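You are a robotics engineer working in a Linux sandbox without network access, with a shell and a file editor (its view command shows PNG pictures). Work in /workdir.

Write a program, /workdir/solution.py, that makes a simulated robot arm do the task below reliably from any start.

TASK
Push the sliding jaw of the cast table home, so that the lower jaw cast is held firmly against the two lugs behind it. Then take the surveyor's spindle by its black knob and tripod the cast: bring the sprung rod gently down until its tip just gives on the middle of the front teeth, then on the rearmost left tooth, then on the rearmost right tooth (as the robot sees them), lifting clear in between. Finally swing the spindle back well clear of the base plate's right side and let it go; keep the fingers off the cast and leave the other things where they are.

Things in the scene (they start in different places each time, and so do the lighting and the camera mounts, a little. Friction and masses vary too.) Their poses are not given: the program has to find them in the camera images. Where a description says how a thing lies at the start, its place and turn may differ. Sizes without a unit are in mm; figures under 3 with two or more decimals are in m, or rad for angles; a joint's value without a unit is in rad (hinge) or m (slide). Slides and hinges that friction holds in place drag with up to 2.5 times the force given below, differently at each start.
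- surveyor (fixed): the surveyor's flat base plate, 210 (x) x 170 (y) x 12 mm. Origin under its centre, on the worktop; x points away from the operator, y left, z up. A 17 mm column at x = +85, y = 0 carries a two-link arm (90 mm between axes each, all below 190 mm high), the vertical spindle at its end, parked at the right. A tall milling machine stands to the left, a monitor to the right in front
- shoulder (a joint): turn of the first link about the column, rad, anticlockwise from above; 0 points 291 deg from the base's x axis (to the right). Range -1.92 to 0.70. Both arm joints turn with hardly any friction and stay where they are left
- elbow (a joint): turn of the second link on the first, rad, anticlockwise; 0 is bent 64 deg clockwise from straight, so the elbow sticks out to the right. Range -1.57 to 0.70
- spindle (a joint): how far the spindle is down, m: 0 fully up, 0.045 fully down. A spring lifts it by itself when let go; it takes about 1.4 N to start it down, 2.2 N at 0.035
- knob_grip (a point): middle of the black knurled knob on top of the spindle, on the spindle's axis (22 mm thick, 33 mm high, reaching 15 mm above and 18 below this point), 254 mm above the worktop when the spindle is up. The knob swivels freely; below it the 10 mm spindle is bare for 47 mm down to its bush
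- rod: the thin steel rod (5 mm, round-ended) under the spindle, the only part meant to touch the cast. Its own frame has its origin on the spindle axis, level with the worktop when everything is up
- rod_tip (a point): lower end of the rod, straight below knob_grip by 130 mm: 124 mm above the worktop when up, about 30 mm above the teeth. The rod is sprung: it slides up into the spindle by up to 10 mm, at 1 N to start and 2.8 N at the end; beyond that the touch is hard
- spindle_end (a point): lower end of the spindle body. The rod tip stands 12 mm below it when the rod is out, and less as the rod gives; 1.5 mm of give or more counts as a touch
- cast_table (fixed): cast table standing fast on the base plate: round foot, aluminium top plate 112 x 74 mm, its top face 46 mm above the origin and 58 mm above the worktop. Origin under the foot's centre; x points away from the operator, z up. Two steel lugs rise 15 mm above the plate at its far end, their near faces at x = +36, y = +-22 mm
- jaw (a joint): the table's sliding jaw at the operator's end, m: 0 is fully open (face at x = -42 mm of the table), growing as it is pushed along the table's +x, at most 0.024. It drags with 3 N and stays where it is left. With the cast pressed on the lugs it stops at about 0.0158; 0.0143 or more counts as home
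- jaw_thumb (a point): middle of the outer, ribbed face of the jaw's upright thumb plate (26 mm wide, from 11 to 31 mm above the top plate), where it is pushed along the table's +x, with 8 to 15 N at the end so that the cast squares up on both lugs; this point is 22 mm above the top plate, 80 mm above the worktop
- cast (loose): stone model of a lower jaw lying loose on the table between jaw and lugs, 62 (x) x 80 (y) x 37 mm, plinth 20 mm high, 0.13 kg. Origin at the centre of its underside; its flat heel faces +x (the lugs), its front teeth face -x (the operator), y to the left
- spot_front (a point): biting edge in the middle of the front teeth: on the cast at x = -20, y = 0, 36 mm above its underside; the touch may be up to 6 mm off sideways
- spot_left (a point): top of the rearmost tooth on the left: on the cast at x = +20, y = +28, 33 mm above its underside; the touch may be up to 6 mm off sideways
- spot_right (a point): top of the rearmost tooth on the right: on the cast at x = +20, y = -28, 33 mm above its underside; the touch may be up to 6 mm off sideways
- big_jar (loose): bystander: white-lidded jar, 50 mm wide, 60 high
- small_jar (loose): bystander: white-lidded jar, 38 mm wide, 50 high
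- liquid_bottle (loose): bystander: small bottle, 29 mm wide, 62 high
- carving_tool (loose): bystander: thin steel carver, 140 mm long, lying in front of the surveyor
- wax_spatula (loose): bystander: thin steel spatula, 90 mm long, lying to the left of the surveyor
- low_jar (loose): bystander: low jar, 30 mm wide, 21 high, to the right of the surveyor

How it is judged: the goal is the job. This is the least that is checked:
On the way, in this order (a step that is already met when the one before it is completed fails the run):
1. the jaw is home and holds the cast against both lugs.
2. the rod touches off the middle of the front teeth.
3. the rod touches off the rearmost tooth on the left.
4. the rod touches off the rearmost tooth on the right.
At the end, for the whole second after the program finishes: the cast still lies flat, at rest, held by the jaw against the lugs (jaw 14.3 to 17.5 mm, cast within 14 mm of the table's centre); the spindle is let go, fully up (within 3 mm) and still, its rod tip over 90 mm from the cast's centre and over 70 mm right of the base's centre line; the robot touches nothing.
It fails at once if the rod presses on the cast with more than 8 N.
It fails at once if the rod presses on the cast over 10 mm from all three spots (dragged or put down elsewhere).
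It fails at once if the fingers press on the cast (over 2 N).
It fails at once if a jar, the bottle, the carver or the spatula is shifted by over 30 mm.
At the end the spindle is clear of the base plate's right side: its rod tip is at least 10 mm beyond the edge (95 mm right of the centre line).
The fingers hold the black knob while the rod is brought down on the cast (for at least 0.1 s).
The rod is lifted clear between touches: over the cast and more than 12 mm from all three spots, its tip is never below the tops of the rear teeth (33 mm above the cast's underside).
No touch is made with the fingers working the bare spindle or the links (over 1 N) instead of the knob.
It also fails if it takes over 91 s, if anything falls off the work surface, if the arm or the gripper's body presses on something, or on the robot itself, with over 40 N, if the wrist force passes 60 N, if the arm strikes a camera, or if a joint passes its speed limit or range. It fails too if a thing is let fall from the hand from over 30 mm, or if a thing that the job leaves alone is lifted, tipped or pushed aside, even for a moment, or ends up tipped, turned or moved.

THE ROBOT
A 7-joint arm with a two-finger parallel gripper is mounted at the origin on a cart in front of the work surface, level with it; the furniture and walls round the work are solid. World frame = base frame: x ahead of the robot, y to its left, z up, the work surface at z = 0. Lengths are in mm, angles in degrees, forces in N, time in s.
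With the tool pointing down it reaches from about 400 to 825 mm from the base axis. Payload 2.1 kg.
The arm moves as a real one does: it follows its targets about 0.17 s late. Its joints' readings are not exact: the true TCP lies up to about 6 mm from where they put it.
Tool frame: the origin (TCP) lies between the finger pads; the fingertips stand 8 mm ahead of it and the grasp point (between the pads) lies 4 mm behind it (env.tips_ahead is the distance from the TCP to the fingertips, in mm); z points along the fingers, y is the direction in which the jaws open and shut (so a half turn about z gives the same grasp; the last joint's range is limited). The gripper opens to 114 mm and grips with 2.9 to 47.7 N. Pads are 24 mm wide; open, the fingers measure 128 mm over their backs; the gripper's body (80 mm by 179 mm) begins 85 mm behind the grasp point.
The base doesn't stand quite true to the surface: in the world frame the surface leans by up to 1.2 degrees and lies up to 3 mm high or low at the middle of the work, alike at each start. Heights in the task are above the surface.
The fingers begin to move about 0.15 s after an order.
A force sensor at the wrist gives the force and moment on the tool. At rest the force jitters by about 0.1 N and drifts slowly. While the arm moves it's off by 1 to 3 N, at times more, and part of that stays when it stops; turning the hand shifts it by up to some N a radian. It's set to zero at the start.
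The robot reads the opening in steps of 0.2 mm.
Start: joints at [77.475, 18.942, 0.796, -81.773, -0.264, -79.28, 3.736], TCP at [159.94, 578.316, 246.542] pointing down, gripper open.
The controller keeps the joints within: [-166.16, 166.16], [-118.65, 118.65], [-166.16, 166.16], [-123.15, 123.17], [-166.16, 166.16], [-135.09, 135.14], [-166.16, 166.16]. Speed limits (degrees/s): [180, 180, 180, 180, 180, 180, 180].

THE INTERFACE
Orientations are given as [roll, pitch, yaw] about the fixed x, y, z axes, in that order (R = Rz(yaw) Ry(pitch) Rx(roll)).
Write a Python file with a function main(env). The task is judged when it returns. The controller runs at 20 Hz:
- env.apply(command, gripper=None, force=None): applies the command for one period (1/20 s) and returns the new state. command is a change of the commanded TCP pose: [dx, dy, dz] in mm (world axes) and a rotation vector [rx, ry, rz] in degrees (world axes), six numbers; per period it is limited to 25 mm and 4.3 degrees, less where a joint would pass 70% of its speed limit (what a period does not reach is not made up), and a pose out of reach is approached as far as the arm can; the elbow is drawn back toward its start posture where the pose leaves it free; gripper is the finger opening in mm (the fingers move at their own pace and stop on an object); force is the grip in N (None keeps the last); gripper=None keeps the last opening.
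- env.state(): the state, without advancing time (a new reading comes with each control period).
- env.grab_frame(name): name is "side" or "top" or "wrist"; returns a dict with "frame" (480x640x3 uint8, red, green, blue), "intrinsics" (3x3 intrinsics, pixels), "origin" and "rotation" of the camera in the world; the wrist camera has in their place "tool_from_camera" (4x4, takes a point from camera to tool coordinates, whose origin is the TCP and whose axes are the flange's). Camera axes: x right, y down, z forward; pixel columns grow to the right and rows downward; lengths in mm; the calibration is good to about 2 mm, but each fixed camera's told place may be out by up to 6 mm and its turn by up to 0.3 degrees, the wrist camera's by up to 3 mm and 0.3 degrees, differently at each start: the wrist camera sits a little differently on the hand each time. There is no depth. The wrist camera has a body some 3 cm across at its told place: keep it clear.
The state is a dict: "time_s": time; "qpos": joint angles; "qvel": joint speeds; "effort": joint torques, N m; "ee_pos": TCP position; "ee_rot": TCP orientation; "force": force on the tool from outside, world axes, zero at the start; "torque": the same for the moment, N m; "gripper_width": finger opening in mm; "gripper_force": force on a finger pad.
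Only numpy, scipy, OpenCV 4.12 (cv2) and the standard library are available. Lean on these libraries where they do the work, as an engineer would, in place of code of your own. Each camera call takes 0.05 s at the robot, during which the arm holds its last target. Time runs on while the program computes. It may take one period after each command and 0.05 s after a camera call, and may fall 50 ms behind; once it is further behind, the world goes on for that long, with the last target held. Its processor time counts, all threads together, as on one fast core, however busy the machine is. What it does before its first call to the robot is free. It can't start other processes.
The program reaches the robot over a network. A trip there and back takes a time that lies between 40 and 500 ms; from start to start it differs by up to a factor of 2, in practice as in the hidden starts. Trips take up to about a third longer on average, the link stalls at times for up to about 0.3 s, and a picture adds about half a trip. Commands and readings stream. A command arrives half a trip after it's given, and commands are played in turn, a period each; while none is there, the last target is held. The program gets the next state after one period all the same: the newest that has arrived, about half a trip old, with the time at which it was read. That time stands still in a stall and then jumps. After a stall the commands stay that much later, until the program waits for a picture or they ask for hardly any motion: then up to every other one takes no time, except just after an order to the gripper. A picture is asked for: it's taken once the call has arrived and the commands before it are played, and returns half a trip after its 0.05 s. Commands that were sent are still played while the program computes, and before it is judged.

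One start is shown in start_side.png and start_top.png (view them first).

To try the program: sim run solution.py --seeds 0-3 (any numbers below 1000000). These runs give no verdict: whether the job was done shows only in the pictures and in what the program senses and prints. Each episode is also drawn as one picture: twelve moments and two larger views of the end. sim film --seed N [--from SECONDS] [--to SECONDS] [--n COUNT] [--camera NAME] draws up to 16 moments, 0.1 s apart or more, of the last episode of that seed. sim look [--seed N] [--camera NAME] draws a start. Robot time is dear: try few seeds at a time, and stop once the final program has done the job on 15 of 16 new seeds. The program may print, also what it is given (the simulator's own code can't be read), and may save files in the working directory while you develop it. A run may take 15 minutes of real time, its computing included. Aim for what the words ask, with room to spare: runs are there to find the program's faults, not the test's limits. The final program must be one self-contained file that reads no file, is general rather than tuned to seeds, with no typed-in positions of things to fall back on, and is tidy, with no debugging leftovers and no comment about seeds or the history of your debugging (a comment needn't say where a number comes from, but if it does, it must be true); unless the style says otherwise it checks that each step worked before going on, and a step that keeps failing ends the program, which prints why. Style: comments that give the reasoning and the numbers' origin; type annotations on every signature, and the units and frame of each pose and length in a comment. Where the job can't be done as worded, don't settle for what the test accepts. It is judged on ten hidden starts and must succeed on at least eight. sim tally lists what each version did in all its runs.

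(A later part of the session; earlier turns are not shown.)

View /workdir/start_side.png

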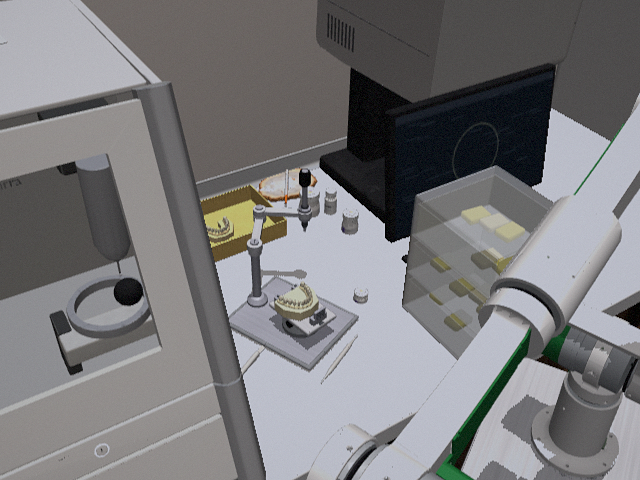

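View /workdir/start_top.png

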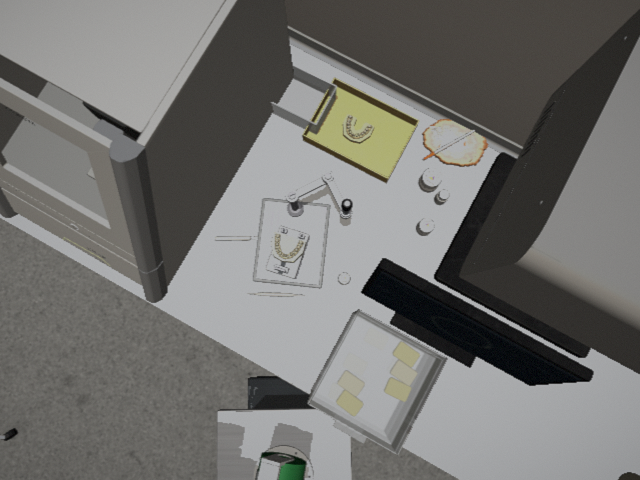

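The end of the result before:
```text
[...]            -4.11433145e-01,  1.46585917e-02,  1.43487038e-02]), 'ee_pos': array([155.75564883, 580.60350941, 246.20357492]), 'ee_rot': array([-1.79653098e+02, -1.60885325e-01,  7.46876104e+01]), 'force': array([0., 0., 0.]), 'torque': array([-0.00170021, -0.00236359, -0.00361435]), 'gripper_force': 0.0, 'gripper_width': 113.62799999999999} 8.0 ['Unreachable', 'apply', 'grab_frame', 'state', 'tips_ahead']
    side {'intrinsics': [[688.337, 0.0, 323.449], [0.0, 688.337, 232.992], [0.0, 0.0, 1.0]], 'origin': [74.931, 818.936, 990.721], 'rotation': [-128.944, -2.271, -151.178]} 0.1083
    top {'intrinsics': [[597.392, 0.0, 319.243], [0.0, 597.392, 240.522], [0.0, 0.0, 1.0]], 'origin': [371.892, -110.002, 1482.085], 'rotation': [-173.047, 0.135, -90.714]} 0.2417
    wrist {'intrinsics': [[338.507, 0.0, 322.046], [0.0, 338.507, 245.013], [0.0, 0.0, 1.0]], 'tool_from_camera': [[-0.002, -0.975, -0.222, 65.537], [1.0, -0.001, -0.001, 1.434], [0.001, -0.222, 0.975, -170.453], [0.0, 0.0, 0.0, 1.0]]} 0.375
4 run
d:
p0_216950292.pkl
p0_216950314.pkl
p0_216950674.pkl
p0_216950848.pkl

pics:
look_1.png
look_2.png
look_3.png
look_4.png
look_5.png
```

```bash
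cd /workdir; cat > util.py <<'E'
import numpy as np, cv2, pickle, glob
from scipy.spatial.transform import Rotation as Rot
def R(e): return Rot.from_euler('xyz',e,degrees=True).as_matrix()
def cam(f,s=None):
    K=np.array(f['intrinsics'])
    if 'origin' in f: return K,R(f['rotation']),np.array(f['origin'])
    T=np.array(f['tool_from_camera']); Rt=R(s['ee_rot'])
    return K,Rt@T[:3,:3],s['ee_pos']+Rt@T[:3,3]
def proj(c,P):
    K,Rc,o=c; p=(np.atleast_2d(P)-o)@Rc; p=p@K.T; return p[:,:2]/p[:,2:]
def ray(c,uv):
    K,Rc,o=c; d=Rc@np.linalg.solve(K,[uv[0],uv[1],1]); return o,d/np.linalg.norm(d)
def onz(c,uv,z):
    o,d=ray(c,uv); return o+d*(z-o[2])/d[2]
def tri(rs):
    A=sum(np.eye(3)-np.outer(d,d) for o,d in rs); b=sum((np.eye(3)-np.outer(d,d))@o for o,d in rs); return np.linalg.solve(A,b)
def save(n,im): cv2.imwrite(n,im[...,::-1])
E
cat > v.py <<'E'
from util import *
fs=sorted(glob.glob('d/p0*'))
rows=[[],[]]
for f in fs:
    d=pickle.load(open(f,'rb')); print(f,d['top']['origin'])
    rows[0].append(cv2.resize(d['top']['frame'][150:320,220:390],None,fx=3,fy=3,interpolation=cv2.INTER_CUBIC))
    rows[1].append(cv2.resize(d['side']['frame'][150:400,180:430],(510,510),interpolation=cv2.INTER_CUBIC))
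save('a.png',np.vstack([np.hstack(r) for r in rows]))
d=pickle.load(open(fs[0],'rb'))
save('b.png',cv2.resize(np.hstack([d['top']['frame'],d['side']['frame']]),None,fx=1.5,fy=1.5))
E
python3 v.py
```

View /workdir/a.png

View /workdir/b.png

```text
d/p0_216950292.pkl [ 369.94650262 -102.09601071 1458.3147949 ]
d/p0_216950314.pkl [ 356.73454606 -109.5663818  1487.43754334]
d/p0_216950674.pkl [ 371.89197688 -110.00225591 1482.0846278 ]
d/p0_216950848.pkl [ 370.24986267  -91.3970589  1462.77386695]
```

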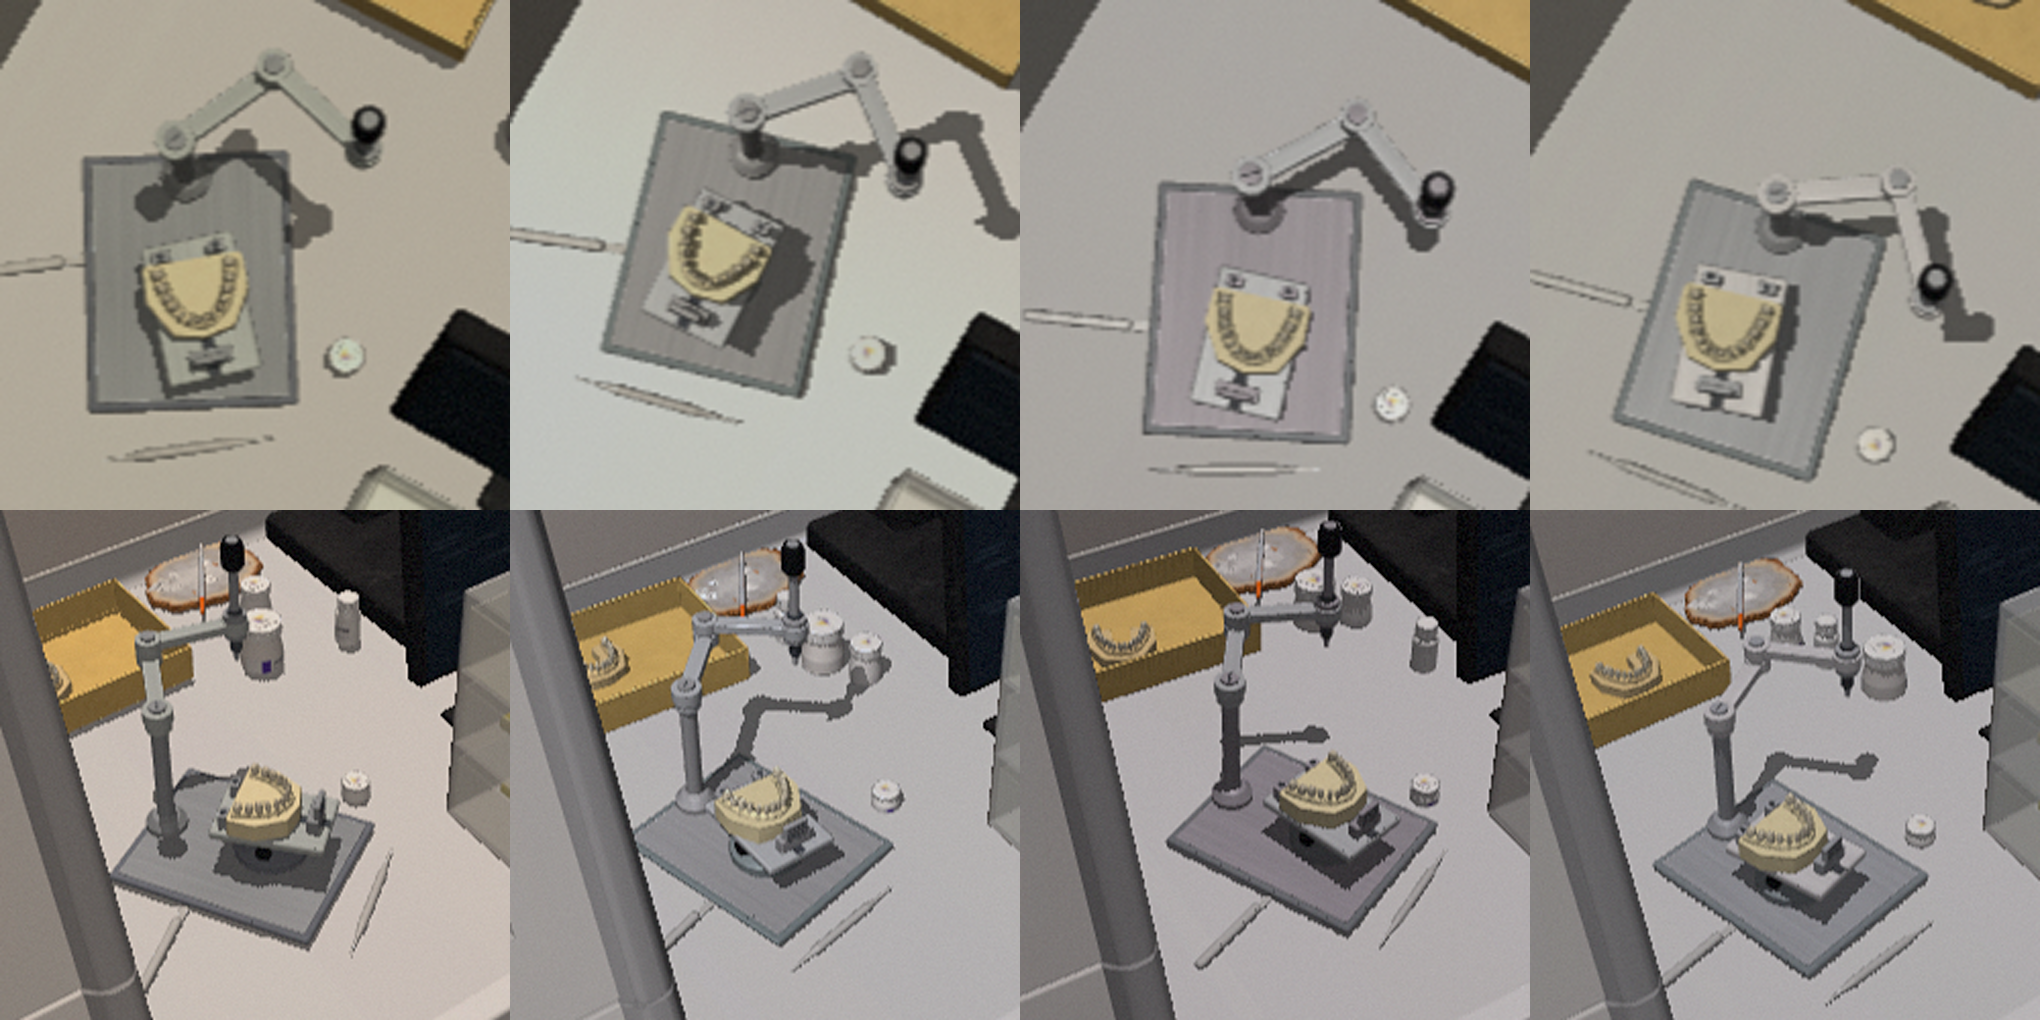

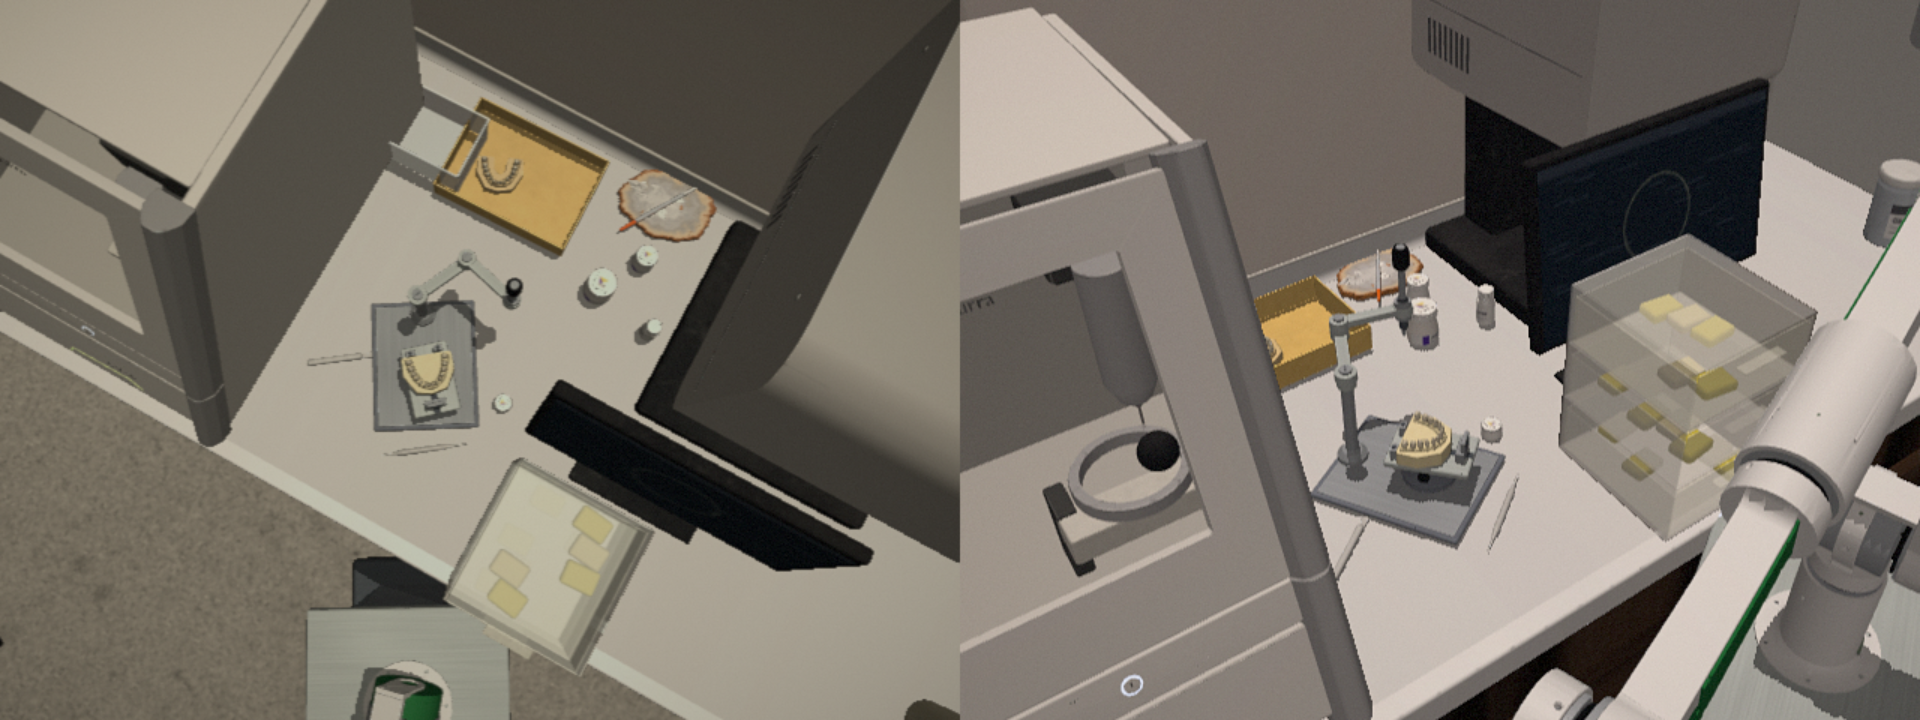

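```bash
cd /workdir; cat > v.py <<'E'
from util import *
np.set_printoptions(precision=0,suppress=True)
d=pickle.load(open(sorted(glob.glob('d/p0*'))[0],'rb'))
T=cam(d['top']);S=cam(d['side'])
def t(n,a,b):
    a=np.array(a)/1.5;b=(np.array(b)-[960,0])/1.5
    p=tri([ray(T,a),ray(S,b)]);print(n,p,proj(T,p)-a,proj(S,p)-b)
t('knob',(514,287),(1401,256))
t('mill top corner',(168,212),(1182,148))
t('monitor top',(527,428),(1535,165))
t('box top far left',(518,460),(1575,285))
t('box',(446,598),(1693,375))
t('cast',(428,370),(1425,435))
for n,uv in dict(millfoot=(212,446),millfoot2=(232,425),millback=(385,170),monitor=(560,382),edge=(400,545),edge2=(700,718),scan=(637,408),scan2=(735,225)).items(): print(n,onz(T,np.array(uv)/1.5,0))
for f in sorted(glob.glob('d/p0*')):
    d=pickle.load(open(f,'rb'));T=cam(d['top']);print(proj(T,[[540,220,0]]))
E
python3 v.py
```

```text
knob [ 607. -162.  257.] [[0. 0.]] [[-0. -0.]]
mill top corner [627. 200. 578.] [[0. 0.]] [[-0. -0.]]
monitor top [ 421. -161.  433.] [[-2. -7.]] [[7. 1.]]
box top far left [ 373. -161.  284.] [[0. 0.]] [[-0. -0.]]
box [201. -64. 280.] [[-0. -1.]] [[1. 0.]]
cast [513. -36.  87.] [[0. 1.]] [[-1. -0.]]
millfoot [406. 320.   0.]
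millfoot2 [440. 288.   0.]
millback [862.  37.   0.]
monitor [ 500. -246.    0.]
edge [243.  17.   0.]
edge2 [ -33. -451.    0.]
scan [ 455. -371.    0.]
scan2 [ 757. -547.    0.]
[[183. 242.]]
[[189. 251.]]
[[188. 247.]]
[[191. 254.]]
```

```bash
cd /workdir; cat > v.py <<'E'
from util import *
np.set_printoptions(precision=0,suppress=True)
d=pickle.load(open(sorted(glob.glob('d/p0*'))[0],'rb'))
T=cam(d['top']);S=cam(d['side'])
def t(n,a,b):
    a=np.array(a)/1.5;b=(np.array(b)-[960,0])/1.5
    p=tri([ray(T,a),ray(S,b)]);print(n,p,proj(T,p)-a,proj(S,p)-b)
t('monitor top',(560,382),(1525,160))
t('monitor bot',(527,428),(1540,352))
t('monitor top r',(872,555),(1765,80))
t('scan low',(765,385),(1590,140))
t('scan low',(812,135),(1415,60))
t('kink',(205,398),(1310,578))
for f in sorted(glob.glob('d/p0*')):
    d=pickle.load(open(f,'rb'));T=cam(d['top'])
    k=sorted(glob.glob('d/p0*')).index(f)
    uv=np.array([(368,123),(910-510,155),(1437-1020,188),(1935-1530,280)][k])/3+[220,150]
    m=np.array([(460,312),(978-510,315),(1497-1020,323),(2028-1530,348)][k])/3+[220,150]
    print(onz(T,uv,260),onz(T,m,350))
E
python3 v.py
```

```text
monitor top [ 463. -206.  408.] [[0. 0.]] [[-0. -0.]]
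monitor bot [ 418. -182.  150.] [[0. 1.]] [[-1. -0.]]
monitor top r [ 254. -562.  407.] [[1. 2.]] [[-1.  0.]]
scan low [ 464. -481.  307.] [[0. 0.]] [[-0. -0.]]
scan low [ 781. -550.  341.] [[1. 2.]] [[-2. -0.]]
kink [477. 282. 178.] [[-1. -3.]] [[5. 1.]]
[ 608. -162.  260.] [ 470. -212.  350.]
[ 603. -182.  260.] [ 479. -216.  350.]
[ 578. -192.  260.] [ 476. -222.  350.]
[ 533. -168.  260.] [ 478. -220.  350.]
```

```bash
cd /workdir; cat > lib.py <<'E'
import numpy as np, pickle, time, cv2
from scipy.spatial.transform import Rotation as Rot
def ori(yaw,tilt=0): return Rot.from_euler('z',yaw,degrees=True)*Rot.from_euler('y',tilt,degrees=True)*Rot.from_euler('x',180,degrees=True)
class A:
    def __init__(s,env):
        s.env=env; s.s=env.state(); s.p=s.s['ee_pos'].copy(); s.r=Rot.from_euler('xyz',s.s['ee_rot'],degrees=True); s.log=[]; s.pics=[]
    def step(s,p,r,**k):
        s.s=s.env.apply(np.r_[p-s.p,(r*s.r.inv()).as_rotvec(degrees=True)],**k); s.p=p; s.r=r; s.log.append((p,s.s))
    def move(s,p,r=None,v=200,w=45):
        p=np.array(p,float); r=s.r if r is None else r; p0,r0=s.p,s.r; rv=(r*r0.inv()).as_rotvec()
        n=int(max(np.linalg.norm(p-p0)/v*1.57,np.degrees(np.linalg.norm(rv))/w*1.57,.2)*20)+1
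        for i in range(1,n+1):
            t=.5-.5*np.cos(np.pi*i/n); s.step(p0+(p-p0)*t,Rot.from_rotvec(rv*t)*r0)
    def wait(s,t,**k):
        for i in range(int(t*20)): s.step(s.p,s.r,**k)
    def pic(s,tag,names=('wrist',)):
        d={'tag':tag}
        for n in names: d[n]=s.env.grab_frame(n)
        d['s']=s.env.state(); s.pics.append(d)
        print(tag,round(d['s']['time_s'],2),np.round(d['s']['ee_pos']-s.p,2),np.round(d['s']['ee_rot'],2),np.round(d['s']['qpos']),np.round(d['s']['force'],2),d['s']['gripper_width'])
    def dump(s,n): pickle.dump((s.pics,s.log),open(n,'wb'))
E
cat lib.py - > probe1.py <<'E'
def main(env):
    a=A(env); a.pic('start',('top','side'))
    a.move([400,150,380],ori(65),v=300)
    a.move([500,-40,330],ori(60)); a.wait(1); a.pic('a',('wrist','side','top'))
    a.move([560,-90,330],ori(60,20)); a.wait(1); a.pic('b',('wrist','side','top'))
    a.move([608,-162,300],ori(60,20)); a.wait(1); a.pic('c',('wrist','side'))
    a.move([608,-162,256],ori(60,20),v=60); a.wait(1); a.pic('d',('wrist','side'))
    a.wait(2.5,gripper=0,force=15); a.pic('e',('wrist','side'))
    a.move([495,-38,255],v=80); a.wait(1); a.pic('f',('wrist','side','top'))
    a.move([535,-12,255],v=80); a.wait(1); a.pic('g',('wrist','side'))
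    a.move([535,-66,255],v=80); a.wait(1); a.pic('h',('wrist','side'))
    a.move([535,-66,235],v=10); a.wait(1); a.pic('i',('wrist','side'))
    a.move([535,-66,255],v=20); a.wait(1); a.pic('j',('wrist','side'))
    a.move([608,-162,256],v=80);a.wait(2,gripper=70); a.move([608,-162,320])
    a.move([480,0,320],ori(60));a.move([450,-45,150],ori(10));a.wait(1.5,gripper=0);a.pic('k',('wrist','side'))
    a.dump('d/p1.pkl')
E
sim run probe1.py --seeds 1
```

```text
seed 1: ran (44.18 s, 0.06 s of it while the program computed)
  peaks (forces smoothed over 0.04 s; joint_speed as a share of its limit): {'wrist_N': 2.01, 'joint_speed': 0.22}
  printed:
    start 0.28 [ 0.03 -0.03  0.  ] [-1.7965e+02 -1.6000e-01  7.4690e+01] [ 78.  19.   1. -82.   0. -79.   4.] [ 0.06 -0.06 -0.36] 113.62799999999999
    a 6.19 [ 4.18 -2.28  0.35] [1.7966e+02 1.5000e-01 5.9850e+01] [ 12.   9. -14. -85.   2. -87. -62.] [-0.98 -0.74  0.06] 113.62799999999999
    b 8.35 [ 4.47 -2.26  0.41] [179.58  20.15  59.84] [ 10.  22.  -9. -71. -14. -97. -59.] [-0.2   0.75  1.13] 113.62799999999999
    c 10.42 [ 4.87 -2.32  0.1 ] [179.58  20.15  59.84] [  1.  29.  -6. -66. -15. -94. -64.] [-0.14  0.95  0.98] 113.62799999999999
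    d 12.93 [ 4.36 -2.3  -0.67] [179.67  20.19  59.87] [  1.  29.  -5. -71. -16. -89. -62.] [-0.18  0.89  1.3 ] 113.62799999999999
    e 15.74 [ 4.22 -2.3   0.37] [179.59  20.15  59.84] [  0.  29.  -4. -71. -16. -89. -62.] [-0.24  0.74  1.34] 21.42
    f 20.51 [ 3.78 -2.38  0.45] [179.61  20.17  59.84] [ 13.  15.  -4. -90. -15. -88. -49.] [0.25 0.73 2.35] 21.42
    g 22.77 [ 4.17 -2.29  0.36] [179.6   20.16  59.84] [ 14.  20.  -3. -83. -14. -90. -47.] [-0.09  0.85  2.68] 21.42
    h 25.18 [ 4.21 -2.32  0.34] [179.6   20.15  59.85] [ 10.  20.  -5. -84. -15. -88. -53.] [-0.09  0.75  2.44] 21.42
    i 29.65 [ 4.24 -2.29  0.33] [179.59  20.15  59.84] [ 10.  20.  -5. -86. -15. -86. -52.] [-0.14  0.74  2.94] 21.42
    j 32.57 [ 4.21 -2.29  0.35] [179.63  20.15  59.93] [ 10.  20.  -5. -84. -15. -88. -53.] [-0.15  0.73  2.53] 21.42
    k 42.78 [ 4.1  -2.29 -0.25] [179.66   0.23   9.85] [   5.    8.   -7. -109.    1.  -63.  -12.] [-5.67 -0.86  0.07] 0.408
seed 1 drawn, picture: /workdir/pics/film_5_1.png
1 run
```

```bash
cd /workdir; cat > v.py <<'E'
from util import *
P,L=pickle.load(open('d/p1.pkl','rb'))
w=[p['wrist']['frame'] for p in P[1:]]
save('a.png',np.vstack([np.hstack(w[0:3]),np.hstack(w[3:6])]))
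save('b.png',np.vstack([np.hstack(w[6:9]),np.hstack([w[9],w[10],P[6]['side']['frame']])]))
E
python3 v.py
```

View /workdir/a.png

View /workdir/b.png

View /workdir/pics/film_5_1.png

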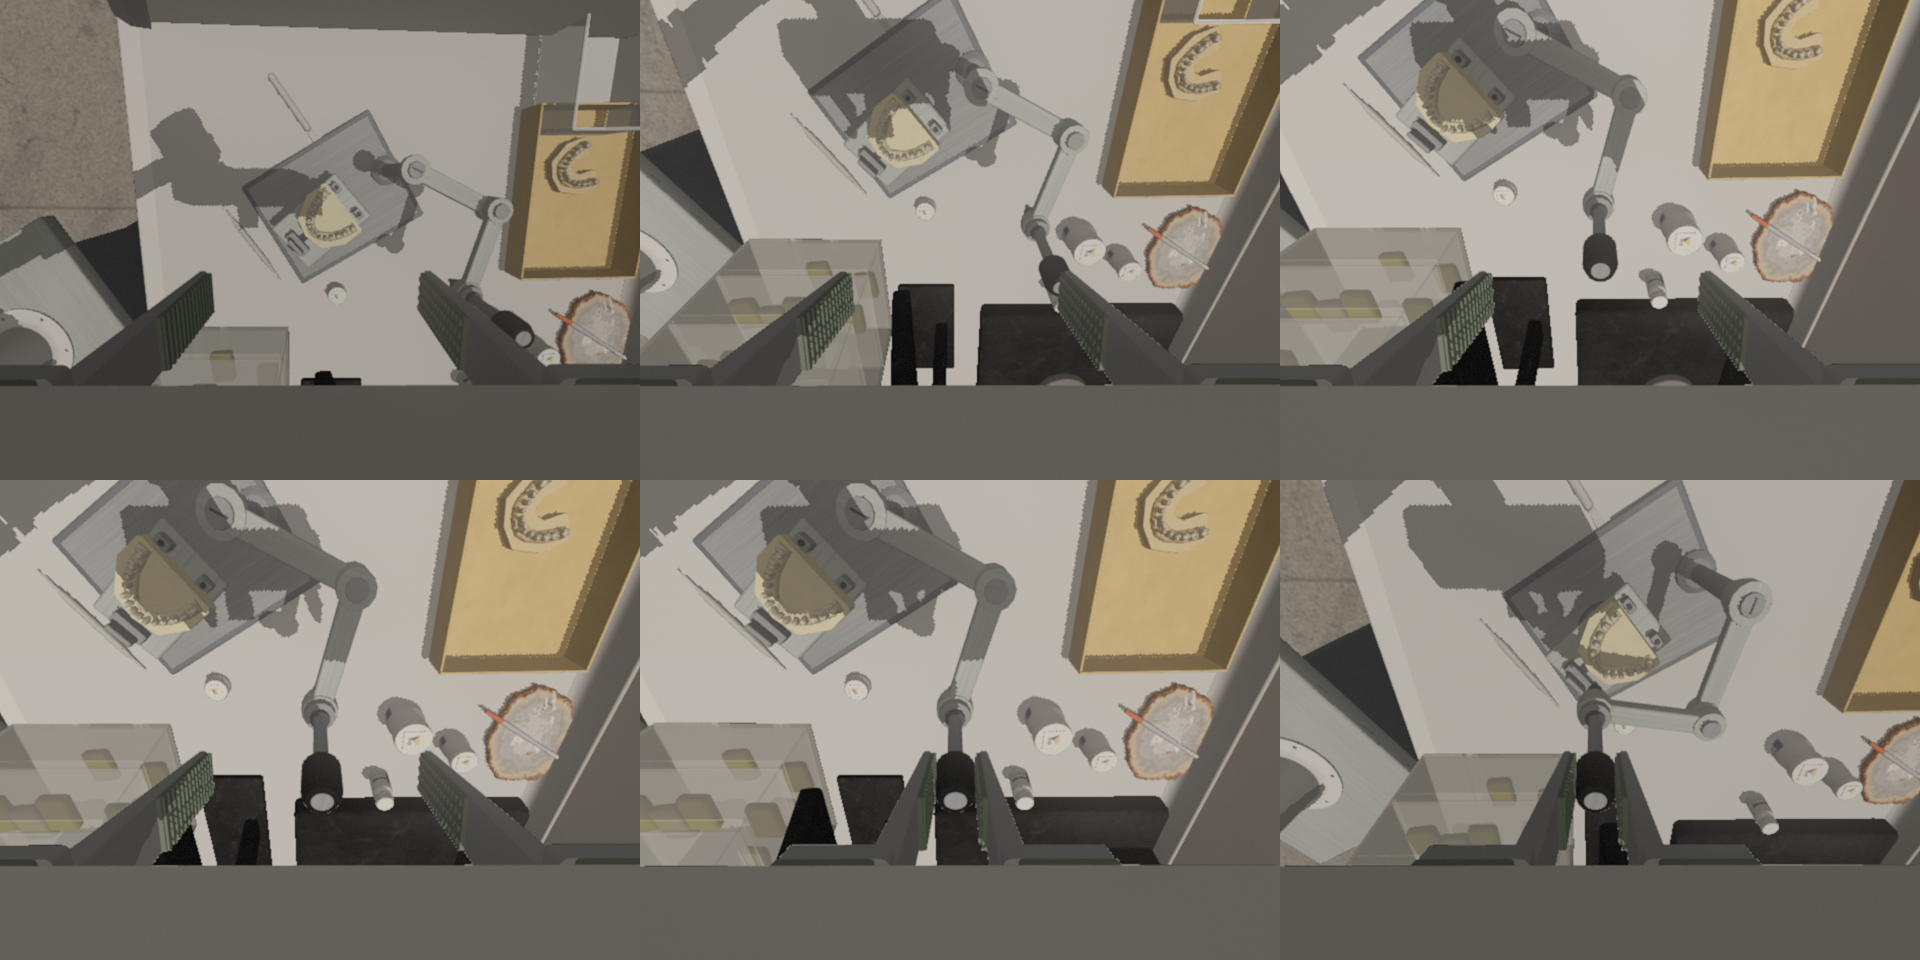

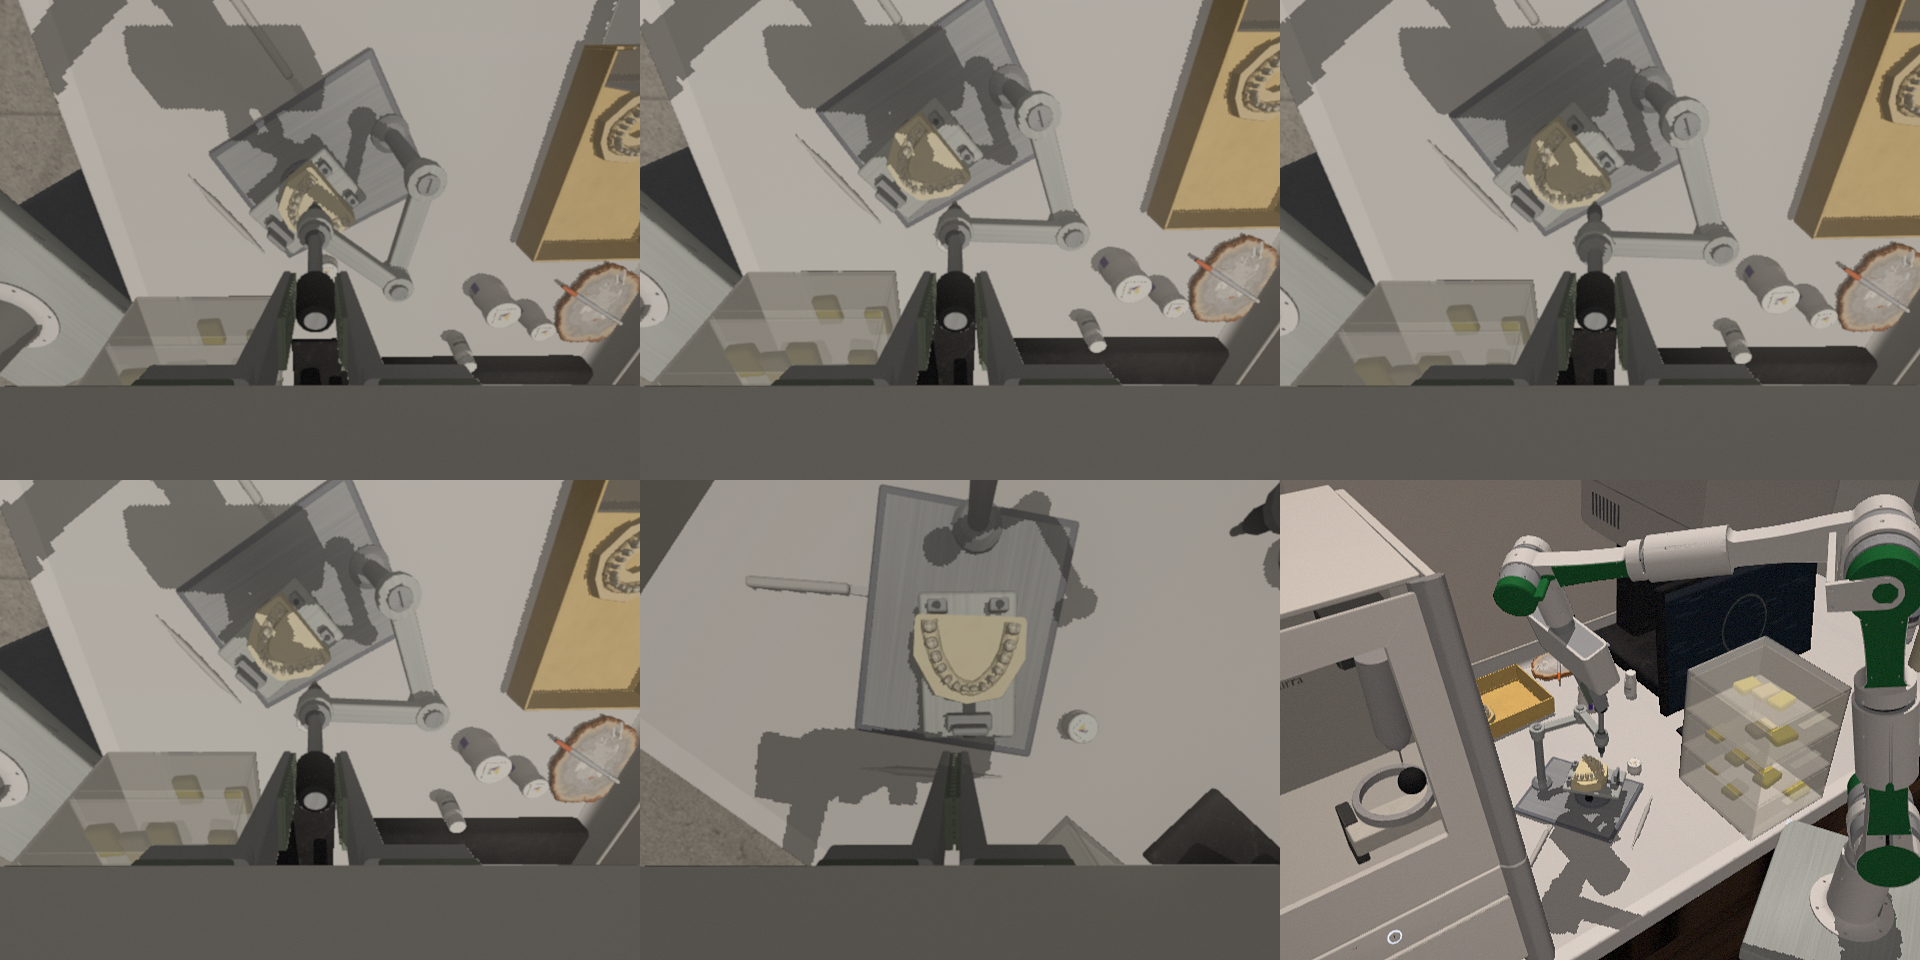

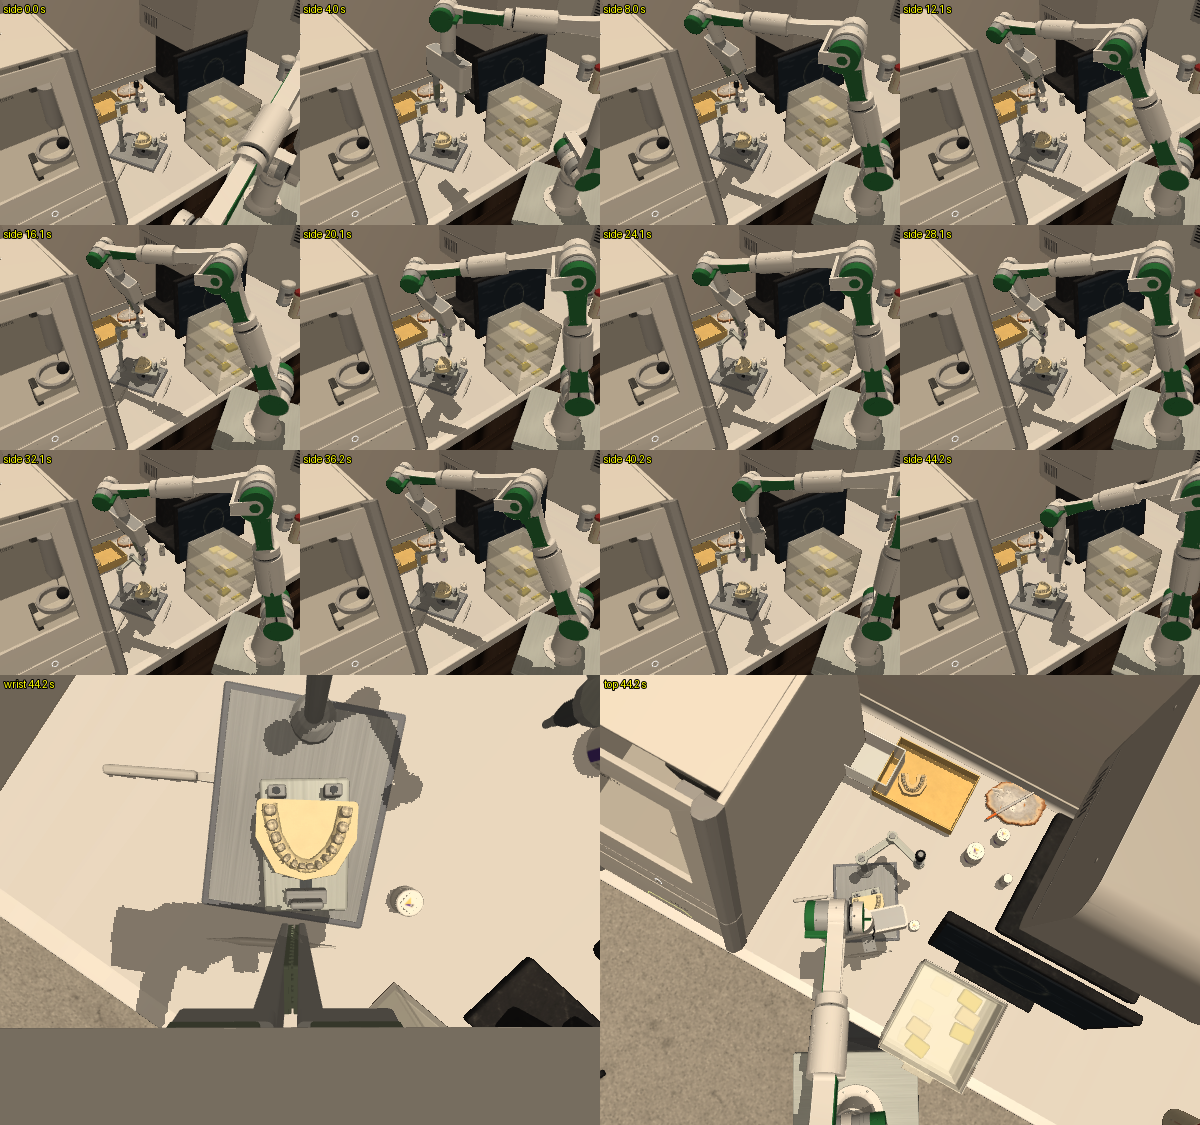

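```bash
cd /workdir; cat > v.py <<'E'
from util import *
P,L=pickle.load(open('d/p1.pkl','rb'))
D={p['tag']:p for p in P}
def z(t,x,y,n=200,k=5,c='wrist'): return cv2.resize(D[t][c]['frame'][y:y+n,x:x+n],None,fx=k,fy=k,interpolation=cv2.INTER_CUBIC)
save('a.png',np.hstack([z('k',230,90),z('i',220,140)]))
save('b.png',np.hstack([z('c',220,140),z('g',220,140)]))
t=np.array([l[1]['time_s'] for l in L]);F=np.array([l[1]['force'] for l in L]);Z=np.array([l[1]['ee_pos'][2] for l in L]);zc=np.array([l[0][2] for l in L]); W=[l[1]['gripper_width'] for l in L]
for i in np.where((t>25)&(t<32.5))[0][::2]: print(round(t[i],2),round(zc[i],2),Z[i].round(2),F[i].round(2))
print([(round(t[i],2),round(W[i],1)) for i in np.where((t>12.9)&(t<15))[0]])
E
python3 v.py
```

View /workdir/a.png

View /workdir/b.png

```text
25.23 254.99 255.34 [-0.11  0.67  2.4 ]
25.33 254.89 255.35 [0.11 0.65 2.59]
25.43 254.69 255.34 [0.05 0.65 2.81]
25.53 254.4 255.32 [0.28 0.63 2.38]
25.63 254.01 255.11 [0.02 0.61 2.76]
25.73 253.53 254.88 [0.25 0.56 2.48]
25.83 252.97 254.59 [0.1  0.54 2.87]
25.93 252.33 254.25 [-0.09  0.9   2.86]
26.03 251.62 253.82 [-0.08  0.57  2.89]
26.13 250.84 253.35 [-0.2   0.49  2.34]
26.23 250.0 252.82 [0.3  0.4  2.53]
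26.33 249.11 252.22 [0.21 0.86 2.68]
26.43 248.18 251.61 [-0.1   0.47  2.34]
26.53 247.23 250.85 [-0.63  0.36  2.46]
26.63 246.24 249.6 [-0.3   0.73  2.8 ]
26.73 245.25 248.35 [-0.71  0.61  3.18]
26.83 244.25 247.17 [-0.66  0.91  3.01]
26.93 243.26 246.06 [-0.33  0.97  3.31]
27.03 242.29 245.01 [-0.31  1.26  3.11]
27.13 241.35 244.0 [0.   0.55 3.08]
27.23 240.44 243.01 [-0.08  0.62  3.17]
27.33 239.57 242.04 [-0.14  0.65  2.98]
27.43 238.77 241.12 [-0.34  0.82  2.77]
27.53 238.02 240.24 [-0.11  0.84  3.11]
27.63 237.34 239.42 [-0.2   0.78  2.94]
27.73 236.74 238.66 [-0.42  0.63  2.77]
27.83 236.22 237.96 [-0.1   0.89  3.28]
27.93 235.79 237.34 [-0.09  0.88  3.18]
28.03 235.44 236.8 [-0.04  0.9   3.17]
28.13 235.2 236.34 [0.1  0.88 3.22]
28.23 235.05 235.97 [-0.03  0.75  3.03]
28.33 235.0 235.69 [0.16 0.44 2.94]
28.43 235.0 235.52 [-0.33  0.55  2.82]
28.53 235.0 235.42 [-0.21  0.65  3.24]
28.63 235.0 235.4 [-0.18  0.76  3.12]
28.73 235.0 235.39 [-0.23  0.65  3.01]
28.83 235.0 235.38 [-0.07  0.69  3.02]
28.93 235.0 235.36 [0.13 0.68 3.23]
29.03 235.0 235.37 [0.01 0.74 3.43]
29.13 235.0 235.34 [-0.07  0.56  3.11]
29.23 235.0 235.36 [0.08 0.41 3.03]
29.33 235.0 235.35 [0.11 0.47 2.96]
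29.75 235.19 235.34 [0.12 0.68 3.16]
29.85 235.76 235.35 [0.1  0.71 3.03]
29.95 236.69 235.33 [0.17 0.83 2.86]
30.05 237.93 235.38 [0.24 0.67 3.28]
30.15 239.44 235.5 [0.02 0.71 3.39]
30.25 241.17 235.77 [-0.22  1.05  3.18]
30.35 243.05 237.07 [0.17 0.61 2.91]
30.45 245.0 238.82 [0.18 0.74 2.62]
30.55 246.95 241.29 [-0.26  0.83  2.68]
30.65 248.83 243.76 [-0.27  1.1   3.33]
30.75 250.56 246.07 [-0.98  0.62  2.35]
30.85 252.07 248.2 [-0.79  0.38  2.63]
30.95 253.31 250.09 [0.01 0.35 2.12]
31.05 254.24 251.73 [-0.39  1.02  2.27]
31.15 254.81 253.08 [-0.33  0.95  2.21]
31.25 255.0 254.12 [-0.06  1.09  2.62]
31.35 255.0 254.81 [-0.21  0.77  2.78]
31.45 255.0 255.15 [-0.51  0.6   2.62]
31.55 255.0 255.25 [-0.1   0.62  2.59]
31.65 255.0 255.31 [-0.36  0.83  2.66]
31.75 255.0 255.31 [-0.16  0.57  2.43]
31.85 255.0 255.33 [-0.24  0.88  2.44]
31.95 255.0 255.34 [-0.3   0.63  2.5 ]
32.05 255.0 255.34 [-0.26  0.65  2.44]
32.15 255.0 255.34 [-0.28  0.67  2.52]
32.25 255.0 255.34 [-0.38  0.71  2.5 ]
[(np.float64(12.98), 113.6), (np.float64(13.03), 113.6), (np.float64(13.08), 113.6), (np.float64(13.13), 113.6), (np.float64(13.18), 112.6), (np.float64(13.23), 108.1), (np.float64(13.28), 102.2), (np.float64(13.33), 95.7), (np.float64(13.38), 88.9), (np.float64(13.43), 82.2), (np.float64(13.48), 75.5), (np.float64(13.53), 68.7), (np.float64(13.58), 62.0), (np.float64(13.63), 55.3), (np.float64(13.68), 48.6), (np.float64(13.73), 41.8), (np.float64(13.78), 35.1), (np.float64(13.83), 28.4), (np.float64(13.88), 21.6), (np.float64(13.93), 21.4), (np.float64(13.98), 21.4), (np.float64(14.03), 21.4), (np.float64(14.08), 21.4), (np.float64(14.13), 21.4), (np.float64(14.18), 21.4), (np.float64(14.23), 21.4), (np.float64(14.28), 21.4), (np.float64(14.33), 21.4), (np.float64(14.38), 21.4), (np.float64(14.43), 21.4), (np.float64(14.48), 21.4), (np.float64(14.53), 21.4), (np.float64(14.58), 21.4), (np.float64(14.63), 21.4), (np.float64(14.68), 21.4), (np.float64(14.73), 21.4), (np.float64(14.78),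 21.4), (np.float64(14.83), 21.4), (np.float64(14.88), 21.4), (np.float64(14.93), 21.4), (np.float64(14.98), 21.4)]
```

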